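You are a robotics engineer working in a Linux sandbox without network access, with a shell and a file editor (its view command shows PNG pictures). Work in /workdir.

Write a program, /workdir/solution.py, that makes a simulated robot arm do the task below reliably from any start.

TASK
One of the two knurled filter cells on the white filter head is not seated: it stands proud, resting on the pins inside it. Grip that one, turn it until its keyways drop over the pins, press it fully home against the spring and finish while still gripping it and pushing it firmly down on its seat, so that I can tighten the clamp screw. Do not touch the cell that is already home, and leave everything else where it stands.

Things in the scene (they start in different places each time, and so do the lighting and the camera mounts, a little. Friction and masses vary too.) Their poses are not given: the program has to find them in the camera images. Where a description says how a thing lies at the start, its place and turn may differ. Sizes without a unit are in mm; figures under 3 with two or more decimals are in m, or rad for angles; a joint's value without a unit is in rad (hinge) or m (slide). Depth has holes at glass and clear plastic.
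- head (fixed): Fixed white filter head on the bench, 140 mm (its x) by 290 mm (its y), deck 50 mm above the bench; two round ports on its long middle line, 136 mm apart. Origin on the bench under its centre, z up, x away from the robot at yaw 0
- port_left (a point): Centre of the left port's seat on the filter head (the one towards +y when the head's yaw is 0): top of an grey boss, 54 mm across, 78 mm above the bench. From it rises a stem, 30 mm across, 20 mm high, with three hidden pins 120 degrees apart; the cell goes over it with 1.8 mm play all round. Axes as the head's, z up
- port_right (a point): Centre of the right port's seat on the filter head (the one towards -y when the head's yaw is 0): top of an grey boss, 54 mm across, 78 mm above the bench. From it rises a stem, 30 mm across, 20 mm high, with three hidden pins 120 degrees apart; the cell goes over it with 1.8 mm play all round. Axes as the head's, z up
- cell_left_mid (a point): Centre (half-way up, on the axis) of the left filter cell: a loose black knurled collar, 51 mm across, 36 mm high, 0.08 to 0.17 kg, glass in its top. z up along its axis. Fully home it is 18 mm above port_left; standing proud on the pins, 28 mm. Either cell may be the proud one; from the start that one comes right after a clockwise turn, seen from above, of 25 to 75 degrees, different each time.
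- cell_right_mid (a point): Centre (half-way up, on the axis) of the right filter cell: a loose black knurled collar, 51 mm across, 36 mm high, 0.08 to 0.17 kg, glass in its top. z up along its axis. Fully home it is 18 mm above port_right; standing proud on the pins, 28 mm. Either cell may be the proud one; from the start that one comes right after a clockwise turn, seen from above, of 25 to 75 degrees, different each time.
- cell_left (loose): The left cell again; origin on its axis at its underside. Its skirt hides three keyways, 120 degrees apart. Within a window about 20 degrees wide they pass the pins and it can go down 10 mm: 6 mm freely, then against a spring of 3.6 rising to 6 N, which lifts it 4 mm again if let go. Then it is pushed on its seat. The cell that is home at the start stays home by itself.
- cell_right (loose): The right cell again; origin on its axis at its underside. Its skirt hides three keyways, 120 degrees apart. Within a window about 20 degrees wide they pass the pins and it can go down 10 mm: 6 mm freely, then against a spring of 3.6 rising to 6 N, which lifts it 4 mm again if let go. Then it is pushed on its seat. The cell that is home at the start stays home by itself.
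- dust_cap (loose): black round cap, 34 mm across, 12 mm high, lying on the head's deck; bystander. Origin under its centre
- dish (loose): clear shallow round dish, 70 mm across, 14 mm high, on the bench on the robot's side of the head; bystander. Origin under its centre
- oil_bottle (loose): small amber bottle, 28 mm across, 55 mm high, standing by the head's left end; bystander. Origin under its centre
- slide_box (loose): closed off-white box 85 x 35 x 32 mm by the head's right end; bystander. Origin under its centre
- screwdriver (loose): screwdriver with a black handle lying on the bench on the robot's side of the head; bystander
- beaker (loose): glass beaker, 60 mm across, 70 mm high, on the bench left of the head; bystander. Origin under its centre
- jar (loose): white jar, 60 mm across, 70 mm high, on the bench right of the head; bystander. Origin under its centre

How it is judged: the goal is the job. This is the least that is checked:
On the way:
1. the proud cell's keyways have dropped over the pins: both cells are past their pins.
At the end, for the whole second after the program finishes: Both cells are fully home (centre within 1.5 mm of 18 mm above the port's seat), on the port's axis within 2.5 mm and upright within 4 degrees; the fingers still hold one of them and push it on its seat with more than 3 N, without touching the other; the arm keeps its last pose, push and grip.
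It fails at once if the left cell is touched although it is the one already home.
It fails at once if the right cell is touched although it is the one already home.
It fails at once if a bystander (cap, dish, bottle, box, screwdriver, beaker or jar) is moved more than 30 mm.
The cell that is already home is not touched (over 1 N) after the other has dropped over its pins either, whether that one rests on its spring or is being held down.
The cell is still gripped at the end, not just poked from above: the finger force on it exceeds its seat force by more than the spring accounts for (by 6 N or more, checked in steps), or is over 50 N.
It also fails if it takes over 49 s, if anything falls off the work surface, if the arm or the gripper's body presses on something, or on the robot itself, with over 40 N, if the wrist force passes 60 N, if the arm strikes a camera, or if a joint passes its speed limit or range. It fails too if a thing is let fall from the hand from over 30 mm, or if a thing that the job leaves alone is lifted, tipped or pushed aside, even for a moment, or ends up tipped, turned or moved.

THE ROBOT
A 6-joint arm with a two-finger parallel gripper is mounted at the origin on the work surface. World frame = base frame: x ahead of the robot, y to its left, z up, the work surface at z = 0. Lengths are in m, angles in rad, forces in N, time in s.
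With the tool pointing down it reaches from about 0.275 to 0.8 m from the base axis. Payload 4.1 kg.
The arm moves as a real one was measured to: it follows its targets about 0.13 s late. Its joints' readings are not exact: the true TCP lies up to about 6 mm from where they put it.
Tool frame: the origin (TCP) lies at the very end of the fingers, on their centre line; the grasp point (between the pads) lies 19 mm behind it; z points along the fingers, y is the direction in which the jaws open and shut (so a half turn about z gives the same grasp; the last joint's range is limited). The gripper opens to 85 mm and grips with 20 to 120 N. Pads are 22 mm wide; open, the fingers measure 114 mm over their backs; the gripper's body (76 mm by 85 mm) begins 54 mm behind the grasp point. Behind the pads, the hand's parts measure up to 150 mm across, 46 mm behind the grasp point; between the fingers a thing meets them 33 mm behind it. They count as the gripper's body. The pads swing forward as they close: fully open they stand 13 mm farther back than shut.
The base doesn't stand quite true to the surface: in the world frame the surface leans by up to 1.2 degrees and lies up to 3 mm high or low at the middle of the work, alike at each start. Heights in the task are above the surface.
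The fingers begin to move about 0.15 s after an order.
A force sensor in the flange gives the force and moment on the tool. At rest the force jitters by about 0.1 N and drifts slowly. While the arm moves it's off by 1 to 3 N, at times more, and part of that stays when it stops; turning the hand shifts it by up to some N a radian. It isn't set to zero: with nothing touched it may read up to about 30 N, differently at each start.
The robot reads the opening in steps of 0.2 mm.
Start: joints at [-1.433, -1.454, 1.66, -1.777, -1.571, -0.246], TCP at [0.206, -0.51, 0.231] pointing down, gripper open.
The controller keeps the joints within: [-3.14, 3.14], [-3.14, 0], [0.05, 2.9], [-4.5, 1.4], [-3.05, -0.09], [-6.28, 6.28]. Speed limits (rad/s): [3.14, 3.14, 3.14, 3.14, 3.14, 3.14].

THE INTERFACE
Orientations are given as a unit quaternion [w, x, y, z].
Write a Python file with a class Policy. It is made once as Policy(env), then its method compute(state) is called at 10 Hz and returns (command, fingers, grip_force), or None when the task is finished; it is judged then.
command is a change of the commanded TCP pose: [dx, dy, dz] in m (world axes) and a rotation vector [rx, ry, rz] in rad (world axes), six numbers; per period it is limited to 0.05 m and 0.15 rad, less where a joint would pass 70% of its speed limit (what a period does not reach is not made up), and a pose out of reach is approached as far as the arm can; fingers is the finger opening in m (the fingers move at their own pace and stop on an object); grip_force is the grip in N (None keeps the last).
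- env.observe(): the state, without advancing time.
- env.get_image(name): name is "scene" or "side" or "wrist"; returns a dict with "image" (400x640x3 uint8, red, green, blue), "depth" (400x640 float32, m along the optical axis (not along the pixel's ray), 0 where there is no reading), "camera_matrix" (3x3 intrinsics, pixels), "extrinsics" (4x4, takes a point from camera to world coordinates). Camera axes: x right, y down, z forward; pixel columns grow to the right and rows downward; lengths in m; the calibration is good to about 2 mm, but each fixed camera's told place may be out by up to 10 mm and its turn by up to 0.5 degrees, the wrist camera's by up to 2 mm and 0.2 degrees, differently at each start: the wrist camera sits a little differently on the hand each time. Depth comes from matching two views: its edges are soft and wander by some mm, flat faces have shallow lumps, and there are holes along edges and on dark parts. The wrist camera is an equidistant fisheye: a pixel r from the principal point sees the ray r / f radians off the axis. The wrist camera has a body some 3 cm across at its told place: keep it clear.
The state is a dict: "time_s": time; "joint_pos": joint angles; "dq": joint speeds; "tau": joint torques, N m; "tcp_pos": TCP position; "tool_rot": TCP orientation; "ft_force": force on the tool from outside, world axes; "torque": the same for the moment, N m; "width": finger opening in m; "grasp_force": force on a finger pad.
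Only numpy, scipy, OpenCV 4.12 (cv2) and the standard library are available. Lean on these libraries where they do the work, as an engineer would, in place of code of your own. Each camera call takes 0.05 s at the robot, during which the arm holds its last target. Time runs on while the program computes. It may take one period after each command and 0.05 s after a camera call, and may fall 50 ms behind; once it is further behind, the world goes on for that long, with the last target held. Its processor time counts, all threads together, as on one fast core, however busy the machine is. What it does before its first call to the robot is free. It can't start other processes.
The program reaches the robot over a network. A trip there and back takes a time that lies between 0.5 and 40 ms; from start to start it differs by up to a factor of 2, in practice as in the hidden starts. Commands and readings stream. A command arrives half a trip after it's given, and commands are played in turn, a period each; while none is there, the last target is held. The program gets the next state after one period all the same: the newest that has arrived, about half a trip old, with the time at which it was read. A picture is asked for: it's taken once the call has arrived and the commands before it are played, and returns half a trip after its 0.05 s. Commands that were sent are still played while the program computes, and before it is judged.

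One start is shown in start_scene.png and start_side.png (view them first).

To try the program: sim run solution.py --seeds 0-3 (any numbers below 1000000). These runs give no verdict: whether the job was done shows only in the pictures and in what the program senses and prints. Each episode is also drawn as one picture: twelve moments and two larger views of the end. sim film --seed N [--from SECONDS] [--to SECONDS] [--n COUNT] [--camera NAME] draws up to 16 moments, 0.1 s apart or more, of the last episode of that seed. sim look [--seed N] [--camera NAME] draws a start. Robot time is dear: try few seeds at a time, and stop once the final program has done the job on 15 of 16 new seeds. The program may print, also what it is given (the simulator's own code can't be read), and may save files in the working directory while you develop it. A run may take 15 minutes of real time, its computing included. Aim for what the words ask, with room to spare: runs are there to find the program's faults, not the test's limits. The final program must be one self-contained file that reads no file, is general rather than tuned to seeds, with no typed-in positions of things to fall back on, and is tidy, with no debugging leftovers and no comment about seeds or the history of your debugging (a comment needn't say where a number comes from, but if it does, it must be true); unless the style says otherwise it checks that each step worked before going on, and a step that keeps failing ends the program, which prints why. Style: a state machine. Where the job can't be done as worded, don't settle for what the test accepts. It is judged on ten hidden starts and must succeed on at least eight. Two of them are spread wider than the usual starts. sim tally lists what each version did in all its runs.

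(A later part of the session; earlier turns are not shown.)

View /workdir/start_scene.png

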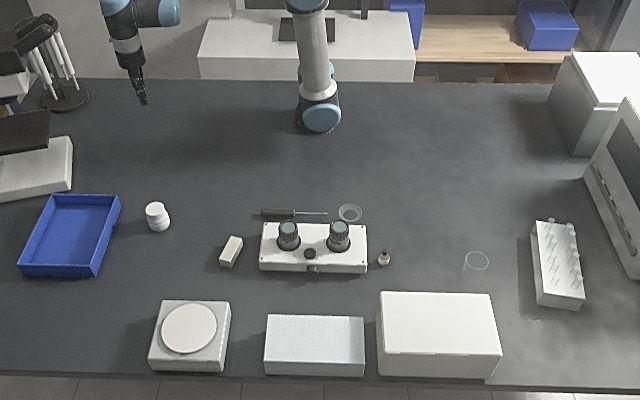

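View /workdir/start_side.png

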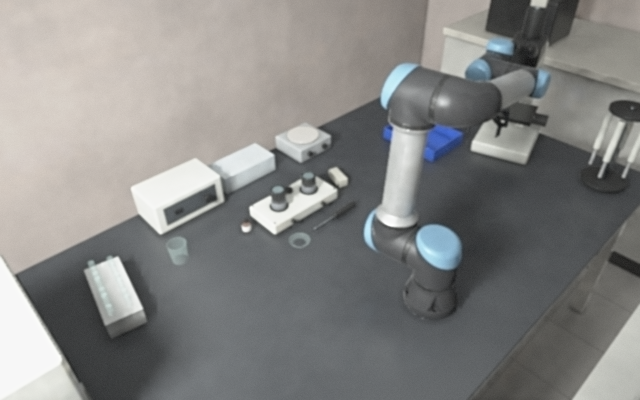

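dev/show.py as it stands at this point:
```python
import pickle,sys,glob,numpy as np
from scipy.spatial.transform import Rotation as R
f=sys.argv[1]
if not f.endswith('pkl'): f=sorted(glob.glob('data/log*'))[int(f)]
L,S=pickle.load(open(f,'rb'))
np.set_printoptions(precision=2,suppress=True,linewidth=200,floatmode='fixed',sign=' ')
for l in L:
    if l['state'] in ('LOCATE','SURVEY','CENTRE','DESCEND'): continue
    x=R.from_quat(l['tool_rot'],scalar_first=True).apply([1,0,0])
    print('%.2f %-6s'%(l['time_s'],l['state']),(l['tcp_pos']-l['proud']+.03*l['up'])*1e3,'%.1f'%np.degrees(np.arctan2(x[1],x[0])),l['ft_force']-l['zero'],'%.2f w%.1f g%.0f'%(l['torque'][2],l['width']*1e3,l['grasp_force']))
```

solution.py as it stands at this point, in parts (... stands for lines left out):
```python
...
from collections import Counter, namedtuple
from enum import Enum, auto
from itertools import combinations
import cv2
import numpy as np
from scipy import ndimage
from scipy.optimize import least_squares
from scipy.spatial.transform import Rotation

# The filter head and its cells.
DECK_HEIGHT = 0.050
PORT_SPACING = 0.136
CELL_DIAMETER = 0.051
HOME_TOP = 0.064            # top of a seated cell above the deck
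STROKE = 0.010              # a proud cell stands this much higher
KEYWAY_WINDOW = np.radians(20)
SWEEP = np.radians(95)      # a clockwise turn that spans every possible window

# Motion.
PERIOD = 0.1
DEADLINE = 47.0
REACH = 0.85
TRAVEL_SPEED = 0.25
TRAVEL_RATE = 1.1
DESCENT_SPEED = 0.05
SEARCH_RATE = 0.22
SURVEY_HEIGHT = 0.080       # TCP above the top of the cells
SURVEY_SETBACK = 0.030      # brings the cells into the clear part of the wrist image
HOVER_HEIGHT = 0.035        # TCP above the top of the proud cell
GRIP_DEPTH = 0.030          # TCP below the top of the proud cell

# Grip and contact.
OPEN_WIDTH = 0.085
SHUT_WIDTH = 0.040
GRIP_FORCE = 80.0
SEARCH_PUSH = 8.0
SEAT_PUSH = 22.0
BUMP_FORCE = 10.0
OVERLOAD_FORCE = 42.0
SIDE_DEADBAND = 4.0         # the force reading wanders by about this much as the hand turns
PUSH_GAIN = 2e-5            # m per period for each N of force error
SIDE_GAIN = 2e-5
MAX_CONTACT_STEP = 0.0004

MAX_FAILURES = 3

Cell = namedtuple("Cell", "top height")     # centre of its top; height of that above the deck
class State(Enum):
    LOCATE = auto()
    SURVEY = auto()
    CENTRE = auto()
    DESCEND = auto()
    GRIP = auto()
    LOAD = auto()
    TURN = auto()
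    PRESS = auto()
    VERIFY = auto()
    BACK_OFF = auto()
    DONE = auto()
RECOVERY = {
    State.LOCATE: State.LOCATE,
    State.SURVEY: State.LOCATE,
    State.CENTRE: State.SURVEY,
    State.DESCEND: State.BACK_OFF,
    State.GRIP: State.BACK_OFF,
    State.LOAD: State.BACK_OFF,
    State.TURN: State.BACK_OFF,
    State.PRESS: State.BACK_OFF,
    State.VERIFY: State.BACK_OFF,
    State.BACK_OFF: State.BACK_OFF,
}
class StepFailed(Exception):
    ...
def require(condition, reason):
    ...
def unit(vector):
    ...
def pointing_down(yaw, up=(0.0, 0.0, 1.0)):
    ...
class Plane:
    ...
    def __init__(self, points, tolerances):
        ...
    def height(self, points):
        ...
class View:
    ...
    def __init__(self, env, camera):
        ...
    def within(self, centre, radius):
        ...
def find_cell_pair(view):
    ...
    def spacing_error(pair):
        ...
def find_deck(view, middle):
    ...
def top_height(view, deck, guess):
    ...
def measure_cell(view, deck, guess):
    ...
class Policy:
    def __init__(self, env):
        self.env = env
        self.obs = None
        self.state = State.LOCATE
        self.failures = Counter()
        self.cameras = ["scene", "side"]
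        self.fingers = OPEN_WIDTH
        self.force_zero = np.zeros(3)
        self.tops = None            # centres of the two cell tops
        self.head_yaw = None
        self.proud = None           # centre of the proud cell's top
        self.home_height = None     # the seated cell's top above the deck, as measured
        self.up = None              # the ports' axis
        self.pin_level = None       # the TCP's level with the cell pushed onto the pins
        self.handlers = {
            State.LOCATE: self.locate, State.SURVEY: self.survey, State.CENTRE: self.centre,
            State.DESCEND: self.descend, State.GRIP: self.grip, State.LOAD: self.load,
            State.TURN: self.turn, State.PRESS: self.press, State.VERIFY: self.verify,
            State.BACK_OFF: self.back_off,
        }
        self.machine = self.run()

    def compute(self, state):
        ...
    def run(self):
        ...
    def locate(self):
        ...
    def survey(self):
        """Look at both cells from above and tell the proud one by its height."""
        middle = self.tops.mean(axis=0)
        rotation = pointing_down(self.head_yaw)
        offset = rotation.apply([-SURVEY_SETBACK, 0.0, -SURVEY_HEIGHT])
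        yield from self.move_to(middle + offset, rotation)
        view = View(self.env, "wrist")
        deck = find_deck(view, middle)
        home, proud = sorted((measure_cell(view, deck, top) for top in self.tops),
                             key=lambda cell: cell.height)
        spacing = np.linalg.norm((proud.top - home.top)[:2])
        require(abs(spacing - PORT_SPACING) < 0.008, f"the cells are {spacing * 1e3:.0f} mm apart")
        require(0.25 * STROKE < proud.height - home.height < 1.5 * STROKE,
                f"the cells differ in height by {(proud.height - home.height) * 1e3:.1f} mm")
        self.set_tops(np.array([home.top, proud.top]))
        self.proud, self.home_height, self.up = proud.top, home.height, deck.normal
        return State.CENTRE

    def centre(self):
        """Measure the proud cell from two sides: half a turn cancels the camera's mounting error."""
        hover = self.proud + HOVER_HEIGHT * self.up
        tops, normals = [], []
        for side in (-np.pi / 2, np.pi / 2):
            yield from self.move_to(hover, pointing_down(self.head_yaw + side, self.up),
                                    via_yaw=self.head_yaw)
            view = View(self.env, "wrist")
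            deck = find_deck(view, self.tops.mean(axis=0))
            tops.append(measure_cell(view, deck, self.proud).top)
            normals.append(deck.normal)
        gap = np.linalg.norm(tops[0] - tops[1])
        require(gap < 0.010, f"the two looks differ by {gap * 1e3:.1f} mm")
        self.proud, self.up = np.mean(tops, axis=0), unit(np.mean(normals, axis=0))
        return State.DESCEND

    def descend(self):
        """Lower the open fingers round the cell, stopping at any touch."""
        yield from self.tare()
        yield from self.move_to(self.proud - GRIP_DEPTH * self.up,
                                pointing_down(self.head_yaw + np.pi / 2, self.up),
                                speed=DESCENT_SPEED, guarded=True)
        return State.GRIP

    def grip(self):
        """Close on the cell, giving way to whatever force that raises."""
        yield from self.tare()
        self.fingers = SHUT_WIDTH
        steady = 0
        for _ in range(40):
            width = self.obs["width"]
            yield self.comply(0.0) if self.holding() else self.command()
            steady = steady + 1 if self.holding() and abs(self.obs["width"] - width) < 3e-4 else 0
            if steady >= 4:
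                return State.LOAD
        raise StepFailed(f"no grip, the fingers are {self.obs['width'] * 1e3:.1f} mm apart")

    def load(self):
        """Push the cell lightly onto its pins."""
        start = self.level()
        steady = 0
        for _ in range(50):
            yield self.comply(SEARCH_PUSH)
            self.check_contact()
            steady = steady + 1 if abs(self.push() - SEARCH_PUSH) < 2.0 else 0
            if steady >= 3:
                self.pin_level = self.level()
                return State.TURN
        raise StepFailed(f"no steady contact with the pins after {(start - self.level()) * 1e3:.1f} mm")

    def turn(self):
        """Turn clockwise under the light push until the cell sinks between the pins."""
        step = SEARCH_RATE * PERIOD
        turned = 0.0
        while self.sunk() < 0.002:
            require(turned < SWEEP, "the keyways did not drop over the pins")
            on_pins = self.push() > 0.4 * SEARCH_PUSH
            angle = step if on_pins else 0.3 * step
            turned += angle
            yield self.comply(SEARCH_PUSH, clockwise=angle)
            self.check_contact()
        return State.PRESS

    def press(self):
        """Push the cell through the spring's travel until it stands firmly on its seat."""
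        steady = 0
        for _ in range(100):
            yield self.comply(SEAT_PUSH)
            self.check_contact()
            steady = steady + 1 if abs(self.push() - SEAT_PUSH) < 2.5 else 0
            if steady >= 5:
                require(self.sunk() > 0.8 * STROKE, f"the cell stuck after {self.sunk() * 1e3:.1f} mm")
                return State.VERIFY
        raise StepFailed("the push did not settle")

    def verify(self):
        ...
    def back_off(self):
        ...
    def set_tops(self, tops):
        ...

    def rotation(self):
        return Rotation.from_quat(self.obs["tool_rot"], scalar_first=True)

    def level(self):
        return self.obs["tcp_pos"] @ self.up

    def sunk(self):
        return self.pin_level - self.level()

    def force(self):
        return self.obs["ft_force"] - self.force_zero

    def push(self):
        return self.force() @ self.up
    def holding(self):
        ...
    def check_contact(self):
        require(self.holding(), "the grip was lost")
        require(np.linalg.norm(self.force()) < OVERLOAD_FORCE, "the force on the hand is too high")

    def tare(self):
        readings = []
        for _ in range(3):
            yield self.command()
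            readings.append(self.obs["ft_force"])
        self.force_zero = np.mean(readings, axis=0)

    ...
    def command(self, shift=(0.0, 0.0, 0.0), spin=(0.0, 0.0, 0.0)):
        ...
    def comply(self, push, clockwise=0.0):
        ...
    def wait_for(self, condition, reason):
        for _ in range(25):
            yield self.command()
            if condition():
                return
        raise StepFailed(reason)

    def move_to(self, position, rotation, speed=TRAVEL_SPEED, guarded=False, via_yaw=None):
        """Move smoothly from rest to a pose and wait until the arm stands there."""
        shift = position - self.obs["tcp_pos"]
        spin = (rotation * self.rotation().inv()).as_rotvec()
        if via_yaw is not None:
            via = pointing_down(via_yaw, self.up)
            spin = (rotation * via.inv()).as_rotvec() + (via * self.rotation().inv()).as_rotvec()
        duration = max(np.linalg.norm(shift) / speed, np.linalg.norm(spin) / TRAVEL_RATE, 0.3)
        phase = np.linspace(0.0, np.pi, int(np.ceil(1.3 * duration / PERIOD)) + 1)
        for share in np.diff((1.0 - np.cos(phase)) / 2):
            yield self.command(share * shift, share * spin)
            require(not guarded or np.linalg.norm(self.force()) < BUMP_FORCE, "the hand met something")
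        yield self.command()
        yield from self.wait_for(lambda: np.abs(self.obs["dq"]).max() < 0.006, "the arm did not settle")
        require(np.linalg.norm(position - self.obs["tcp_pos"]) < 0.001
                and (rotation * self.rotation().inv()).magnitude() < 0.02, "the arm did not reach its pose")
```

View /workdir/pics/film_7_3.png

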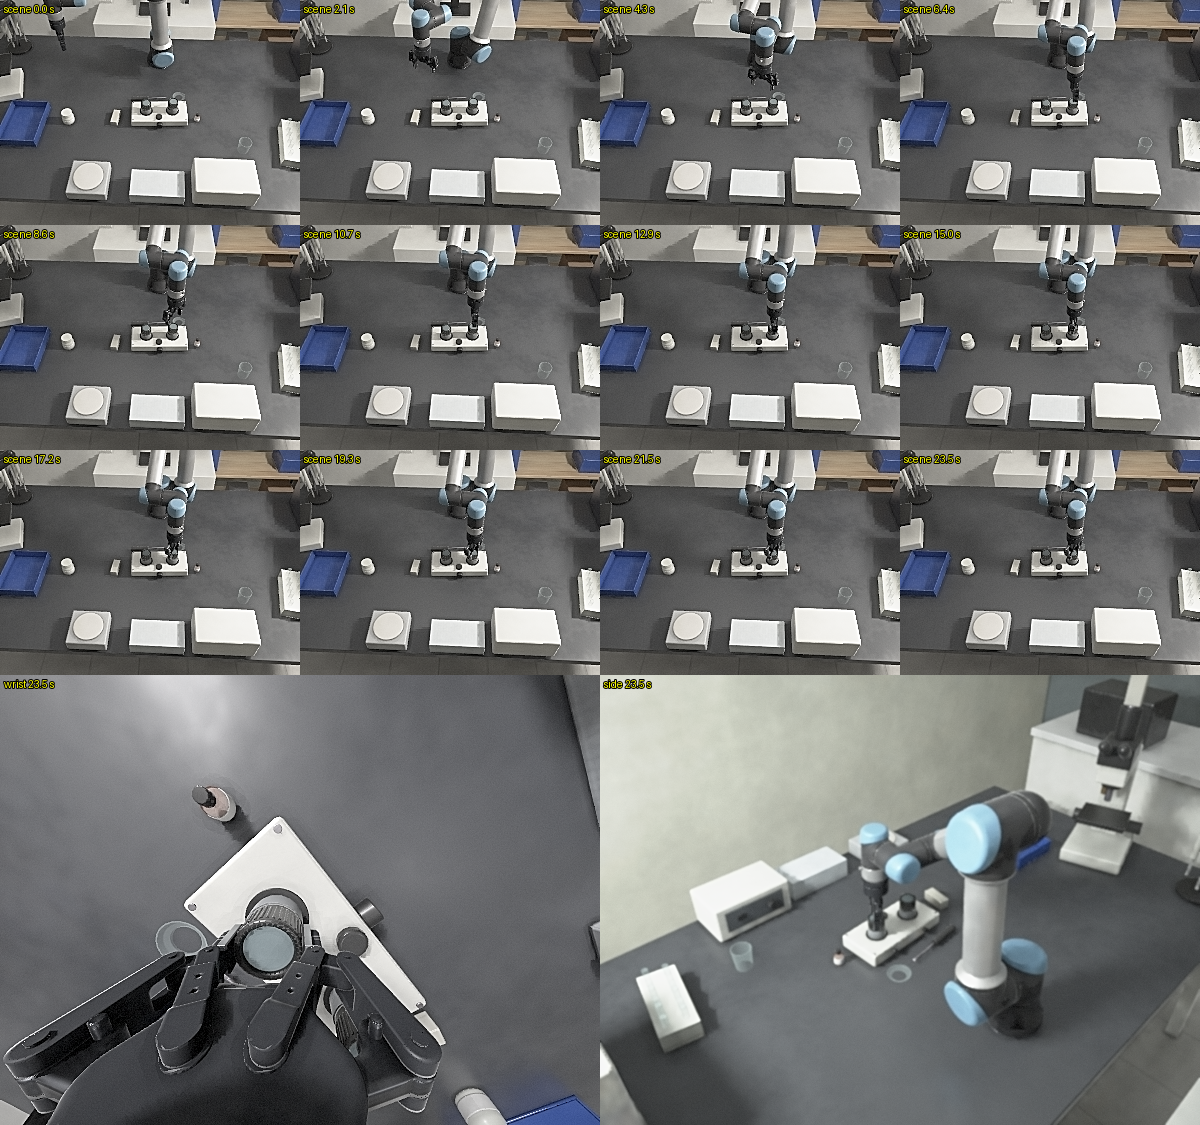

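```bash
cd /workdir; python3 - <<'E'
s=open('solution.py').read()
def rep(a,b):
    global s
    assert s.count(a)==1,a
    s=s.replace(a,b)
rep('''KEYWAY_WINDOW = np.radians(20)
SWEEP = np.radians(95)      # a clockwise turn that spans every possible window
''','''KEYWAY_PITCH = np.radians(120)
DROP = 0.002                # sinking this far shows that the keyways have passed the pins
''')
rep('''GRIP_DEPTH = 0.030          # TCP below the top of the proud cell
''','''GRIP_DEPTH = 0.030          # TCP below the top of the proud cell
LOOK_YAW = np.radians(88)   # just short of a quarter turn, so the hand swings past the far side
''')
rep('''OVERLOAD_FORCE = 42.0
''','''OVERLOAD_FORCE = 42.0
OVERLOAD_TWIST = 0.8        # N m
''')
rep('''        self.force_zero = np.zeros(3)
''','''        self.force_zero = np.zeros(3)
        self.torque_zero = np.zeros(3)
''')
rep('''        self.home_height = None     # the seated cell's top above the deck, as measured
        self.up = None              # the ports' axis
        self.pin_level = None       # the TCP's level with the cell pushed onto the pins
''','''        self.home_height = None     # the seated cell's top above the deck, as measured
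        self.proud_by = None        # how much higher the proud cell's top is
        self.up = None              # the ports' axis
        self.home_level = None      # the TCP's level at which the gripped cell is home
''')
rep('''        require(0.25 * STROKE < proud.height - home.height < 1.5 * STROKE,
                f"the cells differ in height by {(proud.height - home.height) * 1e3:.1f} mm")
''','''        self.proud_by = proud.height - home.height
        require(0.25 * STROKE < self.proud_by < 1.5 * STROKE,
                f"the cells differ in height by {self.proud_by * 1e3:.1f} mm")
''')
rep('''        for side in (-np.pi / 2, np.pi / 2):
            yield from self.move_to(hover, pointing_down(self.head_yaw + side, self.up),
                                    via_yaw=self.head_yaw)
''','''        for yaw in (-LOOK_YAW, LOOK_YAW):
            yield from self.move_to(hover, pointing_down(self.head_yaw + yaw, self.up))
''')
rep("self.head_yaw + np.pi / 2, self.up","self.head_yaw + LOOK_YAW, self.up")
rep('''        self.fingers = SHUT_WIDTH
''','''        self.home_level = self.level() - self.proud_by
        self.fingers = SHUT_WIDTH
''')
a=s.index('    def load(self)');b=s.index('    def press(self)')
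s=s[:a]+'''    def load(self):
        """Push the cell lightly onto its pins, unless it is past them already."""
        steady = 0
        for _ in range(50):
            if self.past_pins():
                return State.PRESS
            yield self.comply(SEARCH_PUSH)
            self.check_contact()
            steady = steady + 1 if abs(self.push() - SEARCH_PUSH) < 2.0 else 0
            if steady >= 3:
                return State.TURN
        raise StepFailed("no steady contact with the pins")

    def turn(self):
        """Turn clockwise under the light push, slowing as it gives way, until the cell sinks."""
        turned = 0.0
        while not self.past_pins():
            require(turned < KEYWAY_PITCH, "the keyways did not drop over the pins")
            on_pins = self.push() > 0.4 * SEARCH_PUSH
            angle = SEARCH_RATE * PERIOD * (1.0 if on_pins else 0.25)
            turned += angle
            yield self.comply(SEARCH_PUSH, clockwise=angle)
            self.check_contact()
        return State.PRESS

'''+s[b:]
rep('''                require(self.sunk() > 0.8 * STROKE, f"the cell stuck after {self.sunk() * 1e3:.1f} mm")
''','''                require(self.gap() < 0.0025, f"the cell stuck {self.gap() * 1e3:.1f} mm short")
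''')
rep('''    def sunk(self):
        return self.pin_level - self.level()
''','''    def gap(self):
        """How far the gripped cell still is above home."""
        return self.level() - self.home_level

    def past_pins(self):
        return self.gap() < STROKE - DROP
''')
rep('''"the force on the hand is too high")
''','''"the force on the hand is too high")
        twist = (self.obs["torque"] - self.torque_zero) @ self.up
        require(abs(twist) < OVERLOAD_TWIST, "the cell resists turning")
''')
rep('''            readings.append(self.obs["ft_force"])
        self.force_zero = np.mean(readings, axis=0)
''','''            readings.append((self.obs["ft_force"], self.obs["torque"]))
        self.force_zero, self.torque_zero = np.mean(readings, axis=0)
''')
rep(", guarded=False, via_yaw=None)",", guarded=False)")
rep('''        if via_yaw is not None:
            via = pointing_down(via_yaw, self.up)
            spin = (rotation * via.inv()).as_rotvec() + (via * self.rotation().inv()).as_rotvec()
''','')
rep("# just short of a quarter turn, so the hand swings past the far side","# under a quarter turn, so the camera swings round away from the arm")
open('solution.py','w').write(s)
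E
cat > dev/off.py <<'E'
import sys,glob,pickle,numpy as np,time
sys.path.insert(0,'/workdir')
from solution import *
np.set_printoptions(precision=3,suppress=True)
for f in sorted(glob.glob('data/s*.pkl')):
    D=pickle.load(open(f,'rb'))
    class E:
        def get_image(s,n): return D[n]
    for c in ('scene','side'):
        try: print(c,find_cell_pair(View(E(),c))[:,:2].ravel(),end='  ')
        except StepFailed as e: print(c,e,end='  ')
    print()
E
python3 dev/off.py
cat solution.py dev/tail.py > dev/run.py
cat solution.py - dev/tail.py > dev/fault.py <<'E'
_v=Policy.verify
def _bad(s):
    if not s.failures[State.VERIFY]: raise StepFailed('injected')
    return (yield from _v(s))
Policy.verify=_bad
_l=Policy.locate
def _side(s):
    s.cameras=['side','scene']
    return (yield from _l(s))
Policy.locate=_side
E
sim run dev/fault.py --seeds 4; python3 dev/show.py -1 | tail -75 | head -62;  sim run dev/run.py --seeds 5-8
```

```text
scene [ 0.607  0.116  0.654 -0.011]  side [ 0.597  0.108  0.641 -0.016]  
scene [ 0.585 -0.14   0.626 -0.008]  side [ 0.598 -0.133  0.628 -0.003]  
scene [ 0.435 -0.164  0.479 -0.039]  side [ 0.421 -0.161  0.473 -0.034]  
scene [ 0.459  0.076  0.471 -0.057]  side [ 0.452  0.082  0.46  -0.05 ]  
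scene [ 0.587 -0.048  0.612  0.085]  side [ 0.579 -0.035  0.601  0.105]  
scene [0.579 0.014 0.621 0.142]  side [0.576 0.021 0.613 0.153]  
seed 4: ran (39.73 s)
  peaks (forces smoothed over 0.04 s; joint_speed as a share of its limit): {'wrist_N': 20.98, 'joint_speed': 0.42}
  printed:
    0.0 LOCATE | 0.1 SURVEY | 4.2 CENTRE | 10.6 DESCEND | 13.0 GRIP | 14.2 LOAD | 14.9 TURN | 18.8 PRESS | VERIFY failed: injected.
    22.1 BACK_OFF | 23.3 SURVEY | 24.7 CENTRE | 31.1 DESCEND | 33.4 GRIP | 34.5 PRESS | 36.8 VERIFY | Done: the cell is +0.2 mm from home, pushed with 20.4 N.
    36.9 DONE | after 1.5 s: push 20.4 side 5.7 proud [0.623 0.148 0.114] yaw -0.29 /workdir/data/log_1799221174847.pkl
seed 4 drawn, picture: /workdir/pics/film_8_4.png
1 run
20.86 PRESS  [ 0.32  0.18 -9.40] 29.8 [-1.39 -2.06  5.19] -0.12 w49.4 g83
20.96 PRESS  [ 0.40  0.20 -9.59] 29.8 [-3.52 -2.29  8.95] -0.11 w49.4 g84
21.06 PRESS  [ 0.47  0.21 -9.66] 29.8 [-5.35 -2.42 12.13] -0.09 w49.4 g84
21.16 PRESS  [ 0.53  0.23 -9.70] 29.8 [-7.20 -2.82 15.54] -0.09 w49.4 g85
21.26 PRESS  [ 0.55  0.23 -9.73] 29.8 [-7.85 -2.70 17.07] -0.08 w49.4 g85
21.36 PRESS  [ 0.56  0.21 -9.74] 29.8 [-8.30 -2.75 18.05] -0.08 w49.4 g85
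21.46 PRESS  [ 0.55  0.19 -9.77] 29.8 [-7.78 -2.92 18.83] -0.08 w49.4 g85
21.56 PRESS  [ 0.54  0.17 -9.77] 29.8 [-7.43 -2.58 19.34] -0.09 w49.4 g85
21.66 PRESS  [ 0.54  0.15 -9.78] 29.8 [-6.52 -2.32 19.44] -0.08 w49.4 g85
21.76 PRESS  [ 0.53  0.14 -9.79] 29.8 [-6.12 -2.53 19.90] -0.10 w49.4 g85
21.86 PRESS  [ 0.51  0.15 -9.80] 29.8 [-5.50 -1.84 19.71] -0.09 w49.4 g85
21.96 PRESS  [ 0.51  0.14 -9.80] 29.8 [-5.30 -2.00 20.32] -0.10 w49.4 g85
22.06 BACK_OFF [ 0.50  0.14 -9.81] 29.8 [-4.91 -1.96 20.42] -0.11 w49.4 g85
22.16 BACK_OFF [ 0.51  0.14 -9.81] 29.8 [-5.07 -2.14 20.64] -0.10 w49.4 g85
22.26 BACK_OFF [  0.10   0.07 -10.48] 29.8 [-0.07 -1.07  0.09] -0.13 w54.0 g0
22.36 BACK_OFF [ -0.43   0.01 -11.56] 29.8 [-0.66 -1.51  0.15] -0.13 w68.3 g0
22.46 BACK_OFF [ -0.43   0.01 -11.65] 29.8 [-0.95 -1.44  0.10] -0.13 w81.8 g0
22.56 BACK_OFF [ -0.62  -0.02 -10.69] 29.8 [-0.85 -1.78 -1.74] -0.13 w84.9 g0
22.66 BACK_OFF [-0.85 -0.18 -1.93] 29.8 [-1.01 -1.87 -3.00] -0.13 w84.9 g0
22.76 BACK_OFF [-0.70 -0.51 19.00] 29.8 [-2.28 -2.11 -0.38] -0.13 w84.9 g0
22.86 BACK_OFF [-0.48 -0.86 43.60] 29.8 [-1.85 -2.87  1.15] -0.13 w84.9 g0
22.96 BACK_OFF [-0.66 -1.09 59.10] 29.8 [-0.04 -2.37  0.90] -0.12 w84.9 g0
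23.06 BACK_OFF [-0.99 -1.18 63.89] 29.8 [-0.90 -2.26  0.48] -0.14 w84.9 g0
23.16 BACK_OFF [-1.19 -1.21 64.77] 29.8 [-1.60 -2.17 -0.21] -0.12 w84.9 g0
33.35 GRIP   [-0.01 -0.00  0.06] 71.2 [ 1.14  0.60  1.16] -0.13 w84.9 g0
33.45 GRIP   [-0.01  0.00  0.01] 71.3 [ 0.76  0.82  0.77] -0.13 w84.9 g0
33.55 GRIP   [-0.00  0.00  0.01] 71.3 [ 0.99  1.03  0.66] -0.13 w84.9 g0
33.65 GRIP   [-0.00  0.00  0.00] 71.3 [ 0.09 -0.06 -0.16] -0.13 w84.9 g0
33.75 GRIP   [-0.00  0.00  0.00] 71.3 [-0.39 -0.36  0.08] -0.13 w84.9 g0
33.85 GRIP   [ 0.00  0.00  0.01] 71.2 [-0.14 -0.34 -0.14] -0.13 w80.5 g0
33.95 GRIP   [-0.00  0.00  0.00] 71.2 [-0.12 -0.69  0.05] -0.13 w67.0 g0
34.05 GRIP   [-0.00 -0.00  0.00] 71.2 [ 0.03 -0.02  0.17] -0.13 w52.3 g0
34.15 GRIP   [ 0.05  0.02  0.16] 71.3 [-1.05 -0.34  2.27] -0.13 w49.4 g85
34.25 GRIP   [ 0.06  0.02  0.19] 71.3 [-1.38 -0.26  2.49] -0.13 w49.4 g85
34.35 GRIP   [ 0.06  0.02  0.22] 71.3 [-1.13 -0.33  2.30] -0.12 w49.4 g85
34.45 GRIP   [ 0.05  0.02  0.27] 71.3 [-1.16 -0.53  1.94] -0.12 w49.4 g85
34.55 PRESS  [ 0.06  0.02  0.32] 71.3 [-1.21 -0.22  2.21] -0.13 w49.4 g85
34.65 PRESS  [ 0.06  0.02  0.31] 71.3 [-1.35 -0.09  2.31] -0.12 w49.4 g85
34.75 PRESS  [ 0.06  0.03  0.07] 71.3 [-1.25 -0.49  2.26] -0.13 w49.4 g85
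34.85 PRESS  [ 0.07  0.03 -0.27] 71.3 [-1.10 -0.56  2.07] -0.13 w49.4 g85
34.95 PRESS  [ 0.07  0.04 -0.65] 71.3 [-1.48 -0.37  2.92] -0.13 w49.4 g85
35.05 PRESS  [ 0.09  0.05 -1.02] 71.3 [-1.26 -0.22  3.15] -0.12 w49.4 g85
35.15 PRESS  [ 0.09  0.06 -1.39] 71.3 [-2.09 -0.40  3.55] -0.13 w49.4 g85
35.25 PRESS  [ 0.11  0.07 -1.74] 71.3 [-1.57 -0.56  4.05] -0.13 w49.4 g85
35.35 PRESS  [ 0.11  0.08 -2.10] 71.3 [-1.90 -0.75  3.73] -0.13 w49.4 g85
35.45 PRESS  [ 0.12  0.08 -2.46] 71.3 [-2.39 -0.49  4.14] -0.13 w49.4 g85
35.55 PRESS  [ 0.13  0.09 -2.79] 71.3 [-2.73 -0.28  4.52] -0.13 w49.4 g85
35.65 PRESS  [ 0.14  0.10 -3.14] 71.3 [-2.60 -0.66  4.56] -0.13 w49.4 g85
35.75 PRESS  [ 0.16  0.11 -3.44] 71.3 [-3.33 -0.18  7.50] -0.11 w49.4 g86
35.85 PRESS  [ 0.23  0.12 -3.50] 71.3 [-5.10 -0.78 11.28] -0.10 w49.4 g86
35.95 PRESS  [ 0.28  0.14 -3.56] 71.3 [-6.90 -0.67 14.57] -0.08 w49.4 g87
36.05 PRESS  [ 0.31  0.15 -3.59] 71.3 [-7.95 -0.59 16.76] -0.07 w49.4 g87
36.15 PRESS  [ 0.32  0.16 -3.61] 71.3 [-8.07 -0.34 18.25] -0.07 w49.4 g87
36.25 PRESS  [ 0.31  0.16 -3.62] 71.3 [-7.72 -0.90 18.72] -0.07 w49.4 g87
36.35 PRESS  [ 0.30  0.16 -3.63] 71.3 [-7.30 -0.75 19.82] -0.07 w49.4 g87
36.45 PRESS  [ 0.29  0.16 -3.64] 71.3 [-7.00 -0.37 19.44] -0.07 w49.4 g87
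36.55 PRESS  [ 0.28  0.15 -3.64] 71.3 [-6.52 -0.36 19.68] -0.08 w49.4 g87
36.65 PRESS  [ 0.27  0.16 -3.65] 71.3 [-5.96 -0.47 20.25] -0.08 w49.4 g87
36.75 VERIFY [ 0.26  0.16 -3.65] 71.3 [-6.22 -0.51 20.11] -0.07 w49.4 g87
36.92 DONE   [ 0.25  0.16 -3.65] 71.3 [-5.65 -0.19 20.37] -0.07 w49.4 g87
37.02 DONE   [ 0.25  0.15 -3.65] 71.3 [-5.83 -0.39 20.28] -0.08 w49.4 g87
37.12 DONE   [ 0.25  0.16 -3.65] 71.3 [-5.65 -0.70 20.51] -0.08 w49.4 g87
seed 5: ran (25.12 s)
  peaks (forces smoothed over 0.04 s; joint_speed as a share of its limit): {'wrist_N': 20.26, 'joint_speed': 0.41}
  printed:
    0.0 LOCATE | 0.1 SURVEY | 3.8 CENTRE | 10.1 DESCEND | 12.3 GRIP | 13.6 LOAD | 14.2 TURN | 19.1 PRESS | 22.1 VERIFY | Done: the cell is -0.1 mm from home, pushed with 20.1 N.
    22.3 DONE | after 1.5 s: push 20.1 side 6.3 proud [ 0.585 -0.042  0.117] yaw -0.15 /workdir/data/log_1799221248040.pkl
seed 6: ran (22.92 s)
  peaks (forces smoothed over 0.04 s; joint_speed as a share of its limit): {'wrist_N': 20.89, 'joint_speed': 0.41}
  printed:
    0.0 LOCATE | 0.1 SURVEY | 3.6 CENTRE | 9.9 DESCEND | 12.2 GRIP | 13.3 LOAD | 14.2 TURN | 16.6 PRESS | 19.9 VERIFY | Done: the cell is -0.1 mm from home, pushed with 20.6 N.
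    20.1 DONE | after 1.5 s: push 20.6 side 5.1 proud [ 0.663 -0.193  0.118] yaw -0.08 /workdir/data/log_1799221247036.pkl
seed 7: ran (24.9 s)
  peaks (forces smoothed over 0.04 s; joint_speed as a share of its limit): {'wrist_N': 22.45, 'joint_speed': 0.44}
  printed:
    0.0 LOCATE | 0.1 SURVEY | 4.0 CENTRE | 10.3 DESCEND | 12.5 GRIP | 13.7 LOAD | 14.4 TURN | 19.0 PRESS | 21.9 VERIFY | Done: the cell is -0.1 mm from home, pushed with 21.1 N.
    22.1 DONE | after 1.5 s: push 21.1 side 4.9 proud [0.548 0.138 0.122] yaw -0.19 /workdir/data/log_1799221248733.pkl
seed 8: ran (25.21 s)
  peaks (forces smoothed over 0.04 s; joint_speed as a share of its limit): {'wrist_N': 22.31, 'joint_speed': 0.41}
  printed:
    0.0 LOCATE | 0.1 SURVEY | 4.0 CENTRE | 10.3 DESCEND | 12.6 GRIP | 13.8 LOAD | 14.5 TURN | 19.3 PRESS | 22.2 VERIFY | Done: the cell is -0.2 mm from home, pushed with 20.6 N.
    22.4 DONE | after 1.5 s: push 20.6 side 5.8 proud [0.596 0.01  0.12 ] yaw 0.20 /workdir/data/log_1799221249897.pkl
seed 5 drawn, picture: /workdir/pics/film_12_5.png
seed 6 drawn, picture: /workdir/pics/film_12_6.png
seed 7 drawn, picture: /workdir/pics/film_12_7.png
seed 8 drawn, picture: /workdir/pics/film_12_8.png
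4 run
```

```bash
cd /workdir; sed -i 's/^PUSH_GAIN = 2e-5            #/PUSH_GAIN = 1.4e-5          #/' solution.py; cat solution.py dev/tail.py > dev/run.py; sim run dev/run.py --seeds 2; python3 dev/show.py -1 | awk 'NR>6' | head -125 | awk 'NR%2'
```

```text
seed 2: ran (26.94 s)
  peaks (forces smoothed over 0.04 s; joint_speed as a share of its limit): {'wrist_N': 20.45, 'joint_speed': 0.44}
  printed:
    0.0 LOCATE | 0.1 SURVEY | 3.6 CENTRE | 9.9 DESCEND | 12.2 GRIP | 13.4 LOAD | 14.2 TURN | 19.8 PRESS | 24.0 VERIFY | Done: the cell is -0.3 mm from home, pushed with 20.9 N.
    24.1 DONE | after 1.5 s: push 20.9 side 4.9 proud [ 0.627 -0.016  0.119] yaw -0.28 /workdir/data/log_1799221341524.pkl
seed 2 drawn, picture: /workdir/pics/film_13_2.png
1 run
12.77 GRIP   [ 0.00 -0.00  0.01] 71.9 [-0.01  0.11  0.11] -0.08 w67.0 g0
12.97 GRIP   [ 0.23 -0.05  0.40] 71.9 [-0.18 -0.33  4.15] -0.07 w49.2 g83
13.17 GRIP   [ 0.22 -0.05  0.43] 71.9 [ 0.09 -0.33  3.62] -0.09 w49.2 g83
13.37 LOAD   [ 0.19 -0.05  0.44] 71.9 [ 0.04 -0.30  2.46] -0.09 w49.2 g83
13.57 LOAD   [ 0.18 -0.05  0.42] 71.9 [-0.62 -0.10  3.11] -0.08 w49.2 g83
13.77 LOAD   [ 0.20 -0.05  0.40] 71.9 [-0.87 -0.02  4.37] -0.07 w49.2 g83
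13.97 LOAD   [ 0.20 -0.05  0.37] 71.9 [-1.56 -0.11  6.19] -0.07 w49.2 g84
14.17 TURN   [ 0.22 -0.05  0.36] 71.9 [-1.86 -0.11  6.60] -0.06 w49.2 g84
14.37 TURN   [ 0.27 -0.07  0.36] 70.9 [-1.62  0.01  7.02] -0.05 w49.2 g84
14.57 TURN   [ 0.26 -0.07  0.35] 68.5 [-2.16  1.06  8.03] -0.03 w49.2 g84
14.77 TURN   [ 0.27 -0.06  0.35] 66.0 [-2.23  1.11  7.27] -0.02 w49.2 g84
14.97 TURN   [ 0.28 -0.05  0.35] 63.5 [-1.84  1.08  8.05] -0.02 w49.2 g84
15.17 TURN   [ 0.29 -0.05  0.35] 60.9 [-2.52  0.75  7.44] -0.03 w49.2 g84
15.37 TURN   [ 0.32 -0.05  0.35] 58.4 [-0.79  1.13  7.71] -0.02 w49.2 g84
15.57 TURN   [ 0.35 -0.06  0.34] 55.9 [-1.27  1.28  8.04] -0.05 w49.2 g84
15.77 TURN   [ 0.36 -0.08  0.34] 53.4 [-0.31  1.34  7.51] -0.04 w49.2 g84
15.97 TURN   [ 0.34 -0.10  0.34] 50.8 [-0.53 -0.10  8.11] -0.04 w49.2 g84
16.17 TURN   [ 0.33 -0.09  0.34] 48.3 [-0.89  0.16  7.72] -0.03 w49.2 g84
16.37 TURN   [ 0.32 -0.08  0.34] 45.8 [-0.99  0.35  7.82] -0.02 w49.2 g84
16.57 TURN   [ 0.33 -0.07  0.34] 43.3 [-1.10  0.72  8.34] -0.03 w49.2 g84
16.77 TURN   [ 0.34 -0.07  0.34] 40.8 [-1.08 -0.20  7.77] -0.03 w49.2 g84
16.97 TURN   [ 0.35 -0.06  0.33] 38.2 [-0.12 -0.00  7.55] -0.02 w49.2 g84
17.17 TURN   [ 0.37 -0.06  0.34] 35.7 [-1.21  0.39  7.52] -0.03 w49.2 g84
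17.37 TURN   [ 0.40 -0.08  0.33] 33.2 [-0.02  0.86  7.84] -0.02 w49.2 g84
17.57 TURN   [ 0.42 -0.10  0.32] 30.7 [ 0.45  0.24  7.26] -0.03 w49.2 g84
17.77 TURN   [ 0.40 -0.10  0.30] 28.2 [-0.25  0.36  7.43] -0.02 w49.2 g84
17.97 TURN   [ 0.37 -0.10  0.26] 25.6 [ 0.51  0.09  7.80] -0.01 w49.2 g84
18.17 TURN   [ 0.36 -0.10  0.19] 23.1 [ 1.23  0.35  7.02] 0.01 w49.2 g84
18.37 TURN   [ 0.32 -0.09  0.04] 20.6 [ 1.10  0.42  4.71] -0.03 w49.2 g83
18.57 TURN   [-0.01  0.01 -0.51] 18.2 [ 0.97  0.90 -1.20] -0.03 w49.2 g83
18.77 TURN   [-0.05  0.03 -0.79] 17.1 [ 1.49  0.43 -0.80] -0.03 w49.2 g83
18.97 TURN   [-0.04  0.03 -1.04] 16.5 [ 1.19  1.24 -0.73] -0.03 w49.2 g83
19.17 TURN   [-0.04  0.03 -1.28] 15.9 [ 0.72  0.67 -0.65] -0.03 w49.2 g83
19.37 TURN   [-0.04  0.04 -1.52] 15.2 [ 1.53 -0.02 -0.67] -0.02 w49.2 g83
19.57 TURN   [-0.04  0.04 -1.76] 14.6 [ 0.78  0.66 -1.06] -0.03 w49.2 g83
19.77 PRESS  [-0.04  0.05 -2.01] 14.0 [ 1.82  0.25 -0.52] -0.02 w49.2 g83
19.97 PRESS  [-0.02  0.06 -2.39] 13.6 [ 1.53  0.64 -1.42] -0.01 w49.2 g83
20.17 PRESS  [-0.02  0.06 -3.02] 13.6 [ 0.80 -0.26 -1.15] -0.03 w49.2 g83
20.37 PRESS  [-0.02  0.07 -3.67] 13.6 [ 0.67  0.01 -1.38] -0.03 w49.2 g83
20.57 PRESS  [-0.01  0.09 -4.33] 13.6 [ 1.25 -0.20 -1.61] -0.02 w49.2 g83
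20.77 PRESS  [ 0.00  0.09 -4.98] 13.6 [ 1.51  0.05 -0.92] -0.02 w49.2 g83
20.97 PRESS  [ 0.08  0.09 -5.52] 13.6 [ 0.95 -0.13  2.05] -0.02 w49.2 g83
21.17 PRESS  [ 0.18  0.07 -5.92] 13.6 [ 0.41  0.35  3.19] -0.03 w49.2 g83
21.37 PRESS  [ 0.20  0.08 -6.43] 13.6 [ 0.37  0.45  2.75] -0.01 w49.2 g83
21.57 PRESS  [ 0.22  0.09 -6.94] 13.6 [ 0.63  0.31  3.45] -0.02 w49.2 g83
21.77 PRESS  [ 0.24  0.10 -7.43] 13.6 [ 0.61  0.10  4.09] -0.02 w49.2 g83
21.97 PRESS  [ 0.26  0.10 -7.91] 13.6 [ 0.37 -0.57  4.44] -0.02 w49.2 g83
22.17 PRESS  [ 0.28  0.10 -8.38] 13.6 [ 0.51 -0.30  4.54] -0.02 w49.2 g83
22.37 PRESS  [ 0.30  0.11 -8.84] 13.6 [ 0.63 -0.00  5.05] -0.02 w49.2 g83
22.57 PRESS  [ 0.32  0.12 -9.30] 13.6 [ 0.23 -0.72  4.77] -0.02 w49.2 g83
22.77 PRESS  [ 0.43  0.10 -9.59] 13.6 [-0.46 -0.92  8.71] -0.01 w49.2 g84
22.97 PRESS  [ 0.56  0.09 -9.66] 13.6 [-2.19 -0.20 13.30] 0.01 w49.2 g84
23.17 PRESS  [ 0.63  0.09 -9.70] 13.6 [-3.71 -0.21 16.50] 0.02 w49.2 g85
23.37 PRESS  [ 0.66  0.09 -9.73] 13.6 [-5.01  0.51 19.27] 0.03 w49.2 g85
23.57 PRESS  [ 0.67  0.09 -9.75] 13.6 [-5.36 -0.21 19.86] 0.03 w49.2 g85
23.77 PRESS  [ 0.67  0.08 -9.75] 13.6 [-5.60  0.38 20.51] 0.03 w49.2 g85
23.97 VERIFY [ 0.66  0.08 -9.76] 13.6 [-5.08  0.21 20.34] 0.03 w49.2 g85
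24.23 DONE   [ 0.66  0.08 -9.76] 13.6 [-4.52  0.07 20.78] 0.02 w49.2 g85
24.43 DONE   [ 0.66  0.08 -9.76] 13.6 [-4.84  0.17 20.73] 0.02 w49.2 g85
24.63 DONE   [ 0.66  0.08 -9.76] 13.6 [-4.93  0.40 20.76] 0.03 w49.2 g85
24.83 DONE   [ 0.66  0.08 -9.76] 13.6 [-4.57  0.14 20.76] 0.02 w49.2 g85
25.03 DONE   [ 0.66  0.08 -9.76] 13.6 [-4.73  0.03 20.89] 0.02 w49.2 g85
25.23 DONE   [ 0.66  0.08 -9.76] 13.6 [-4.72  0.23 20.94] 0.03 w49.2 g85
```

```bash
cd /workdir; sim run solution.py --seeds 100-107
```

```text
seed 100: ran (25.62 s)
  peaks (forces smoothed over 0.04 s; joint_speed as a share of its limit): {'wrist_N': 20.92, 'joint_speed': 0.41}
  printed:
    Done: the cell is -0.2 mm from home, pushed with 20.9 N.
seed 101: ran (23.92 s)
  peaks (forces smoothed over 0.04 s; joint_speed as a share of its limit): {'wrist_N': 19.71, 'joint_speed': 0.43}
  printed:
    Done: the cell is -0.2 mm from home, pushed with 20.7 N.
seed 102: ran (25.92 s)
  peaks (forces smoothed over 0.04 s; joint_speed as a share of its limit): {'wrist_N': 21.22, 'joint_speed': 0.43}
  printed:
    Done: the cell is -0.1 mm from home, pushed with 20.9 N.
seed 103: ran (22.52 s)
  peaks (forces smoothed over 0.04 s; joint_speed as a share of its limit): {'wrist_N': 22.58, 'joint_speed': 0.41}
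  printed:
    Done: the cell is -0.1 mm from home, pushed with 20.8 N.
seed 104: ran (24.22 s)
  peaks (forces smoothed over 0.04 s; joint_speed as a share of its limit): {'wrist_N': 20.61, 'joint_speed': 0.41}
  printed:
    Done: the cell is +0.1 mm from home, pushed with 20.5 N.
seed 105: ran (24.62 s)
  peaks (forces smoothed over 0.04 s; joint_speed as a share of its limit): {'wrist_N': 20.66, 'joint_speed': 0.44}
  printed:
    Done: the cell is -0.2 mm from home, pushed with 20.1 N.
seed 106: ran (27.04 s)
  peaks (forces smoothed over 0.04 s; joint_speed as a share of its limit): {'wrist_N': 19.97, 'joint_speed': 0.41}
  printed:
    Done: the cell is +0.0 mm from home, pushed with 20.3 N.
seed 107: ran (25.02 s)
  peaks (forces smoothed over 0.04 s; joint_speed as a share of its limit): {'wrist_N': 22.35, 'joint_speed': 0.43}
  printed:
    Done: the cell is -0.3 mm from home, pushed with 20.7 N.
seed 100 drawn, picture: /workdir/pics/film_21_100.png
seed 101 drawn, picture: /workdir/pics/film_21_101.png
seed 102 drawn, picture: /workdir/pics/film_21_102.png
seed 103 drawn, picture: /workdir/pics/film_21_103.png
seed 104 drawn, picture: /workdir/pics/film_21_104.png
seed 105 drawn, picture: /workdir/pics/film_21_105.png
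seed 106 drawn, picture: /workdir/pics/film_21_106.png
seed 107 drawn, picture: /workdir/pics/film_21_107.png
8 run
```

```bash
cd /workdir; sim run solution.py --seeds 108-115; python3 - <<'E'
import cv2,glob,numpy as np
t=[]
for s in range(100,116):
    im=cv2.imread(glob.glob(f'pics/film_*_{s}.png')[0])
    a=cv2.resize(im[675:,:600],(300,225));b=im[450:675,900:1200].copy();c=im[0:225,0:300]
    t.append(np.hstack([c[60:],b[60:],cv2.resize(im[795:,:600],(300,165))]))
cv2.imwrite('a.png',np.vstack([np.hstack(t[i:i+2]) for i in range(0,16,2)]))
E
sim tally
```

View /workdir/a.png

```text
seed 108: ran (25.22 s)
  peaks (forces smoothed over 0.04 s; joint_speed as a share of its limit): {'wrist_N': 21.27, 'joint_speed': 0.43}
  printed:
    Done: the cell is -0.2 mm from home, pushed with 20.6 N.
seed 109: ran (24.52 s)
  peaks (forces smoothed over 0.04 s; joint_speed as a share of its limit): {'wrist_N': 21.78, 'joint_speed': 0.41}
  printed:
    Done: the cell is -0.2 mm from home, pushed with 20.7 N.
seed 110: ran (25.72 s)
  peaks (forces smoothed over 0.04 s; joint_speed as a share of its limit): {'wrist_N': 21.7, 'joint_speed': 0.41}
  printed:
    Done: the cell is -0.1 mm from home, pushed with 21.0 N.
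seed 111: ran (21.82 s)
  peaks (forces smoothed over 0.04 s; joint_speed as a share of its limit): {'wrist_N': 21.31, 'joint_speed': 0.41}
  printed:
    Done: the cell is +0.2 mm from home, pushed with 20.7 N.
seed 112: ran (22.51 s)
  peaks (forces smoothed over 0.04 s; joint_speed as a share of its limit): {'wrist_N': 21.98, 'joint_speed': 0.41}
  printed:
    Done: the cell is -0.2 mm from home, pushed with 20.1 N.
seed 113: ran (23.33 s)
  peaks (forces smoothed over 0.04 s; joint_speed as a share of its limit): {'wrist_N': 21.35, 'joint_speed': 0.43}
  printed:
    Done: the cell is -0.1 mm from home, pushed with 20.7 N.
seed 114: ran (24.94 s)
  peaks (forces smoothed over 0.04 s; joint_speed as a share of its limit): {'wrist_N': 21.5, 'joint_speed': 0.41}
  printed:
    Done: the cell is -0.1 mm from home, pushed with 20.5 N.
seed 115: ran (25.82 s)
  peaks (forces smoothed over 0.04 s; joint_speed as a share of its limit): {'wrist_N': 20.54, 'joint_speed': 0.44}
  printed:
    Done: the cell is -0.5 mm from home, pushed with 20.6 N.
seed 108 drawn, picture: /workdir/pics/film_29_108.png
seed 109 drawn, picture: /workdir/pics/film_29_109.png
seed 110 drawn, picture: /workdir/pics/film_29_110.png
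seed 111 drawn, picture: /workdir/pics/film_29_111.png
seed 112 drawn, picture: /workdir/pics/film_29_112.png
seed 113 drawn, picture: /workdir/pics/film_29_113.png
seed 114 drawn, picture: /workdir/pics/film_29_114.png
seed 115 drawn, picture: /workdir/pics/film_29_115.png
8 run
version 1, dev/grab.py: 3 runs, on seeds 0-2; peak wrist force 0 N, highest fall 0 mm, largest shift of a thing to be left alone 0 mm
version 2, dev/survey.py: 3 runs, on seeds 3-5; peak wrist force 0 N, highest fall 0 mm, largest shift of a thing to be left alone 0 mm
version 3, dev/run.py: 1 runs, on seeds 3; peak wrist force 24 N, highest fall 0 mm, largest shift of a thing to be left alone 0 mm
version 4, dev/fault.py: 1 runs, on seeds 4; peak wrist force 21 N, highest fall 3 mm, largest shift of a thing to be left alone 0 mm
version 5, dev/run.py: 4 runs, on seeds 5-8; peak wrist force 22 N, highest fall 0 mm, largest shift of a thing to be left alone 0 mm
version 6, dev/run.py: 1 runs, on seeds 2; peak wrist force 20 N, highest fall 0 mm, largest shift of a thing to be left alone 0 mm
version 7, solution.py as it stands: 16 runs, on seeds 100-115; peak wrist force 23 N, highest fall 0 mm, largest shift of a thing to be left alone 0 mm
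```

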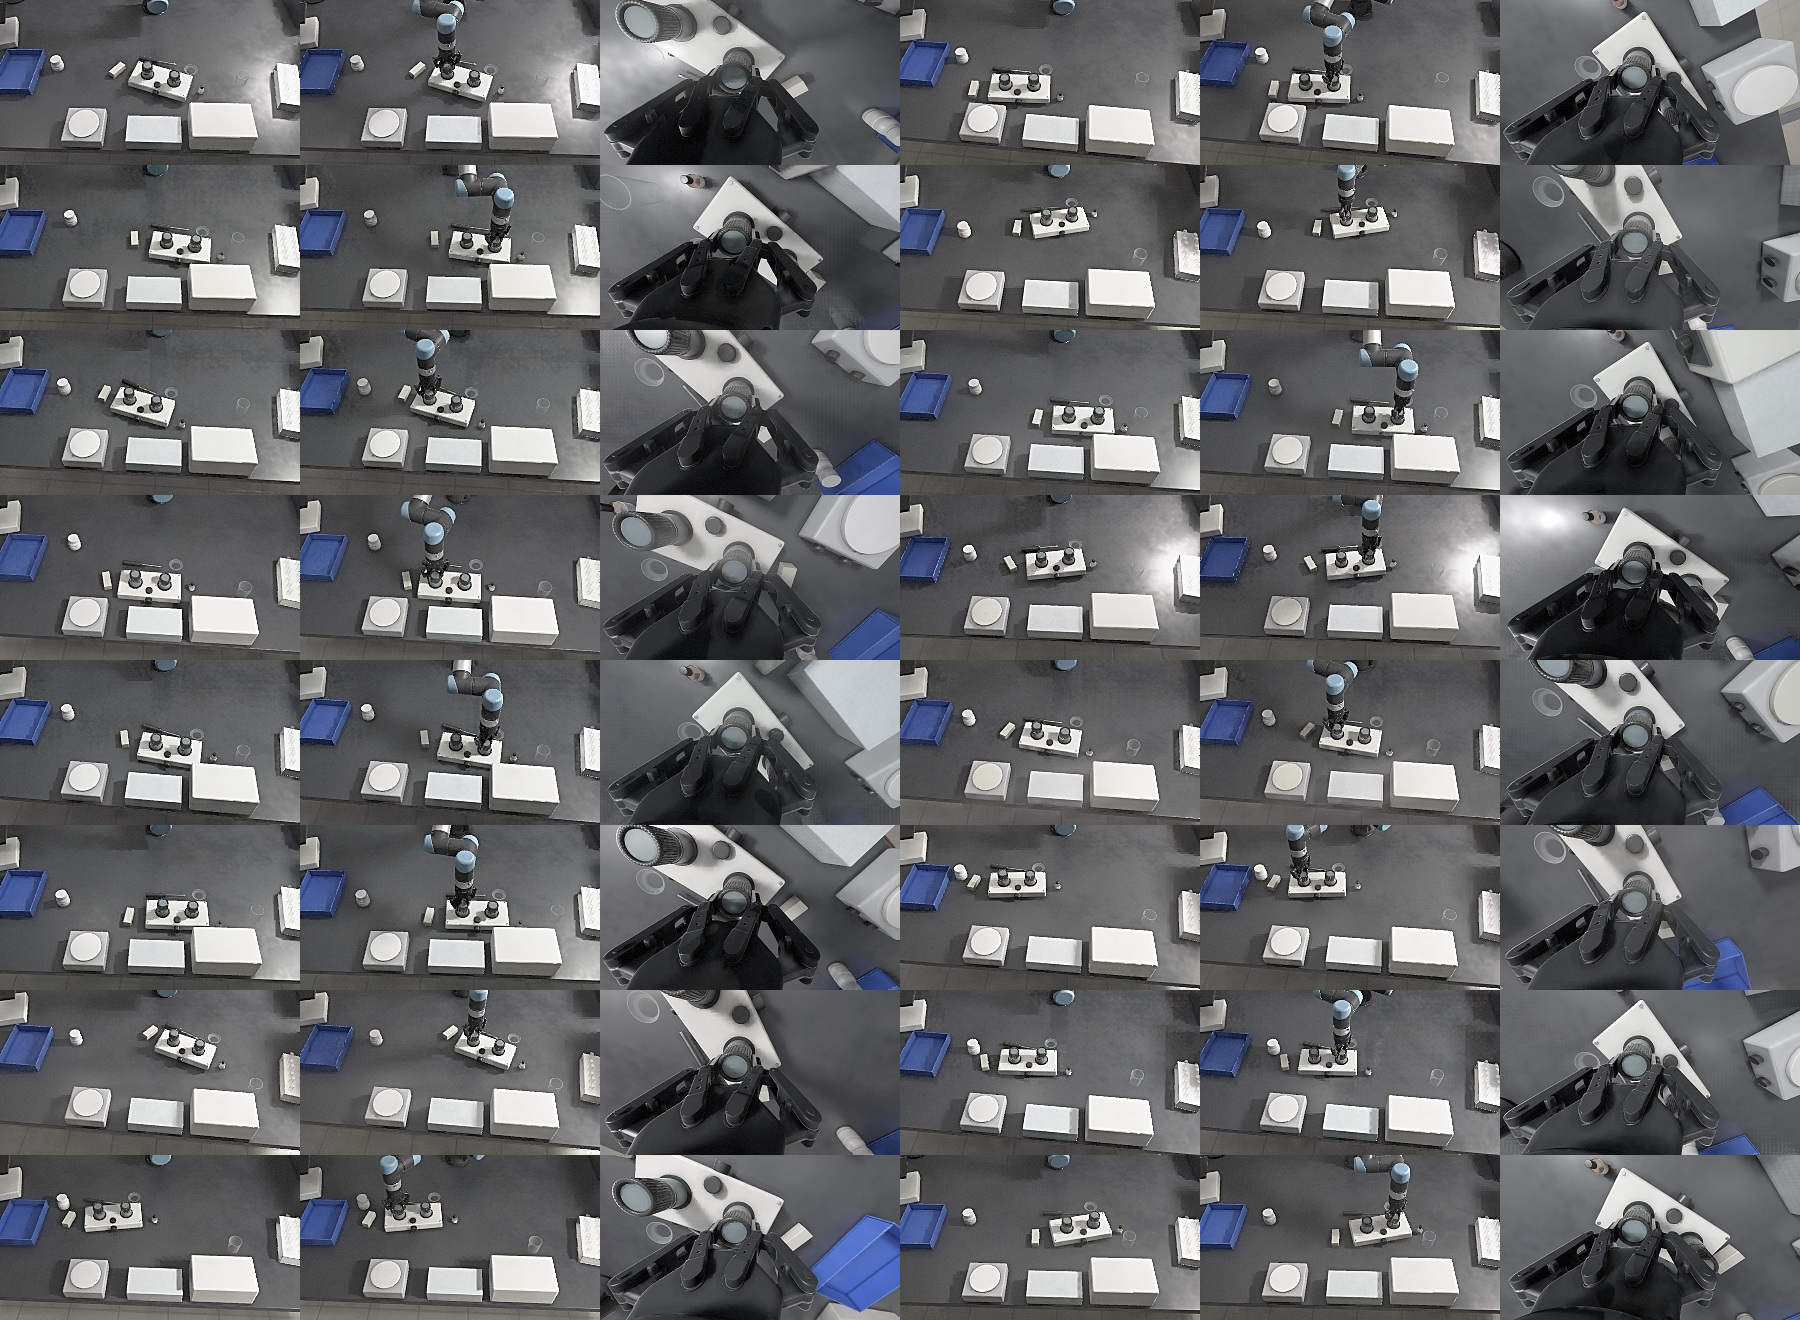

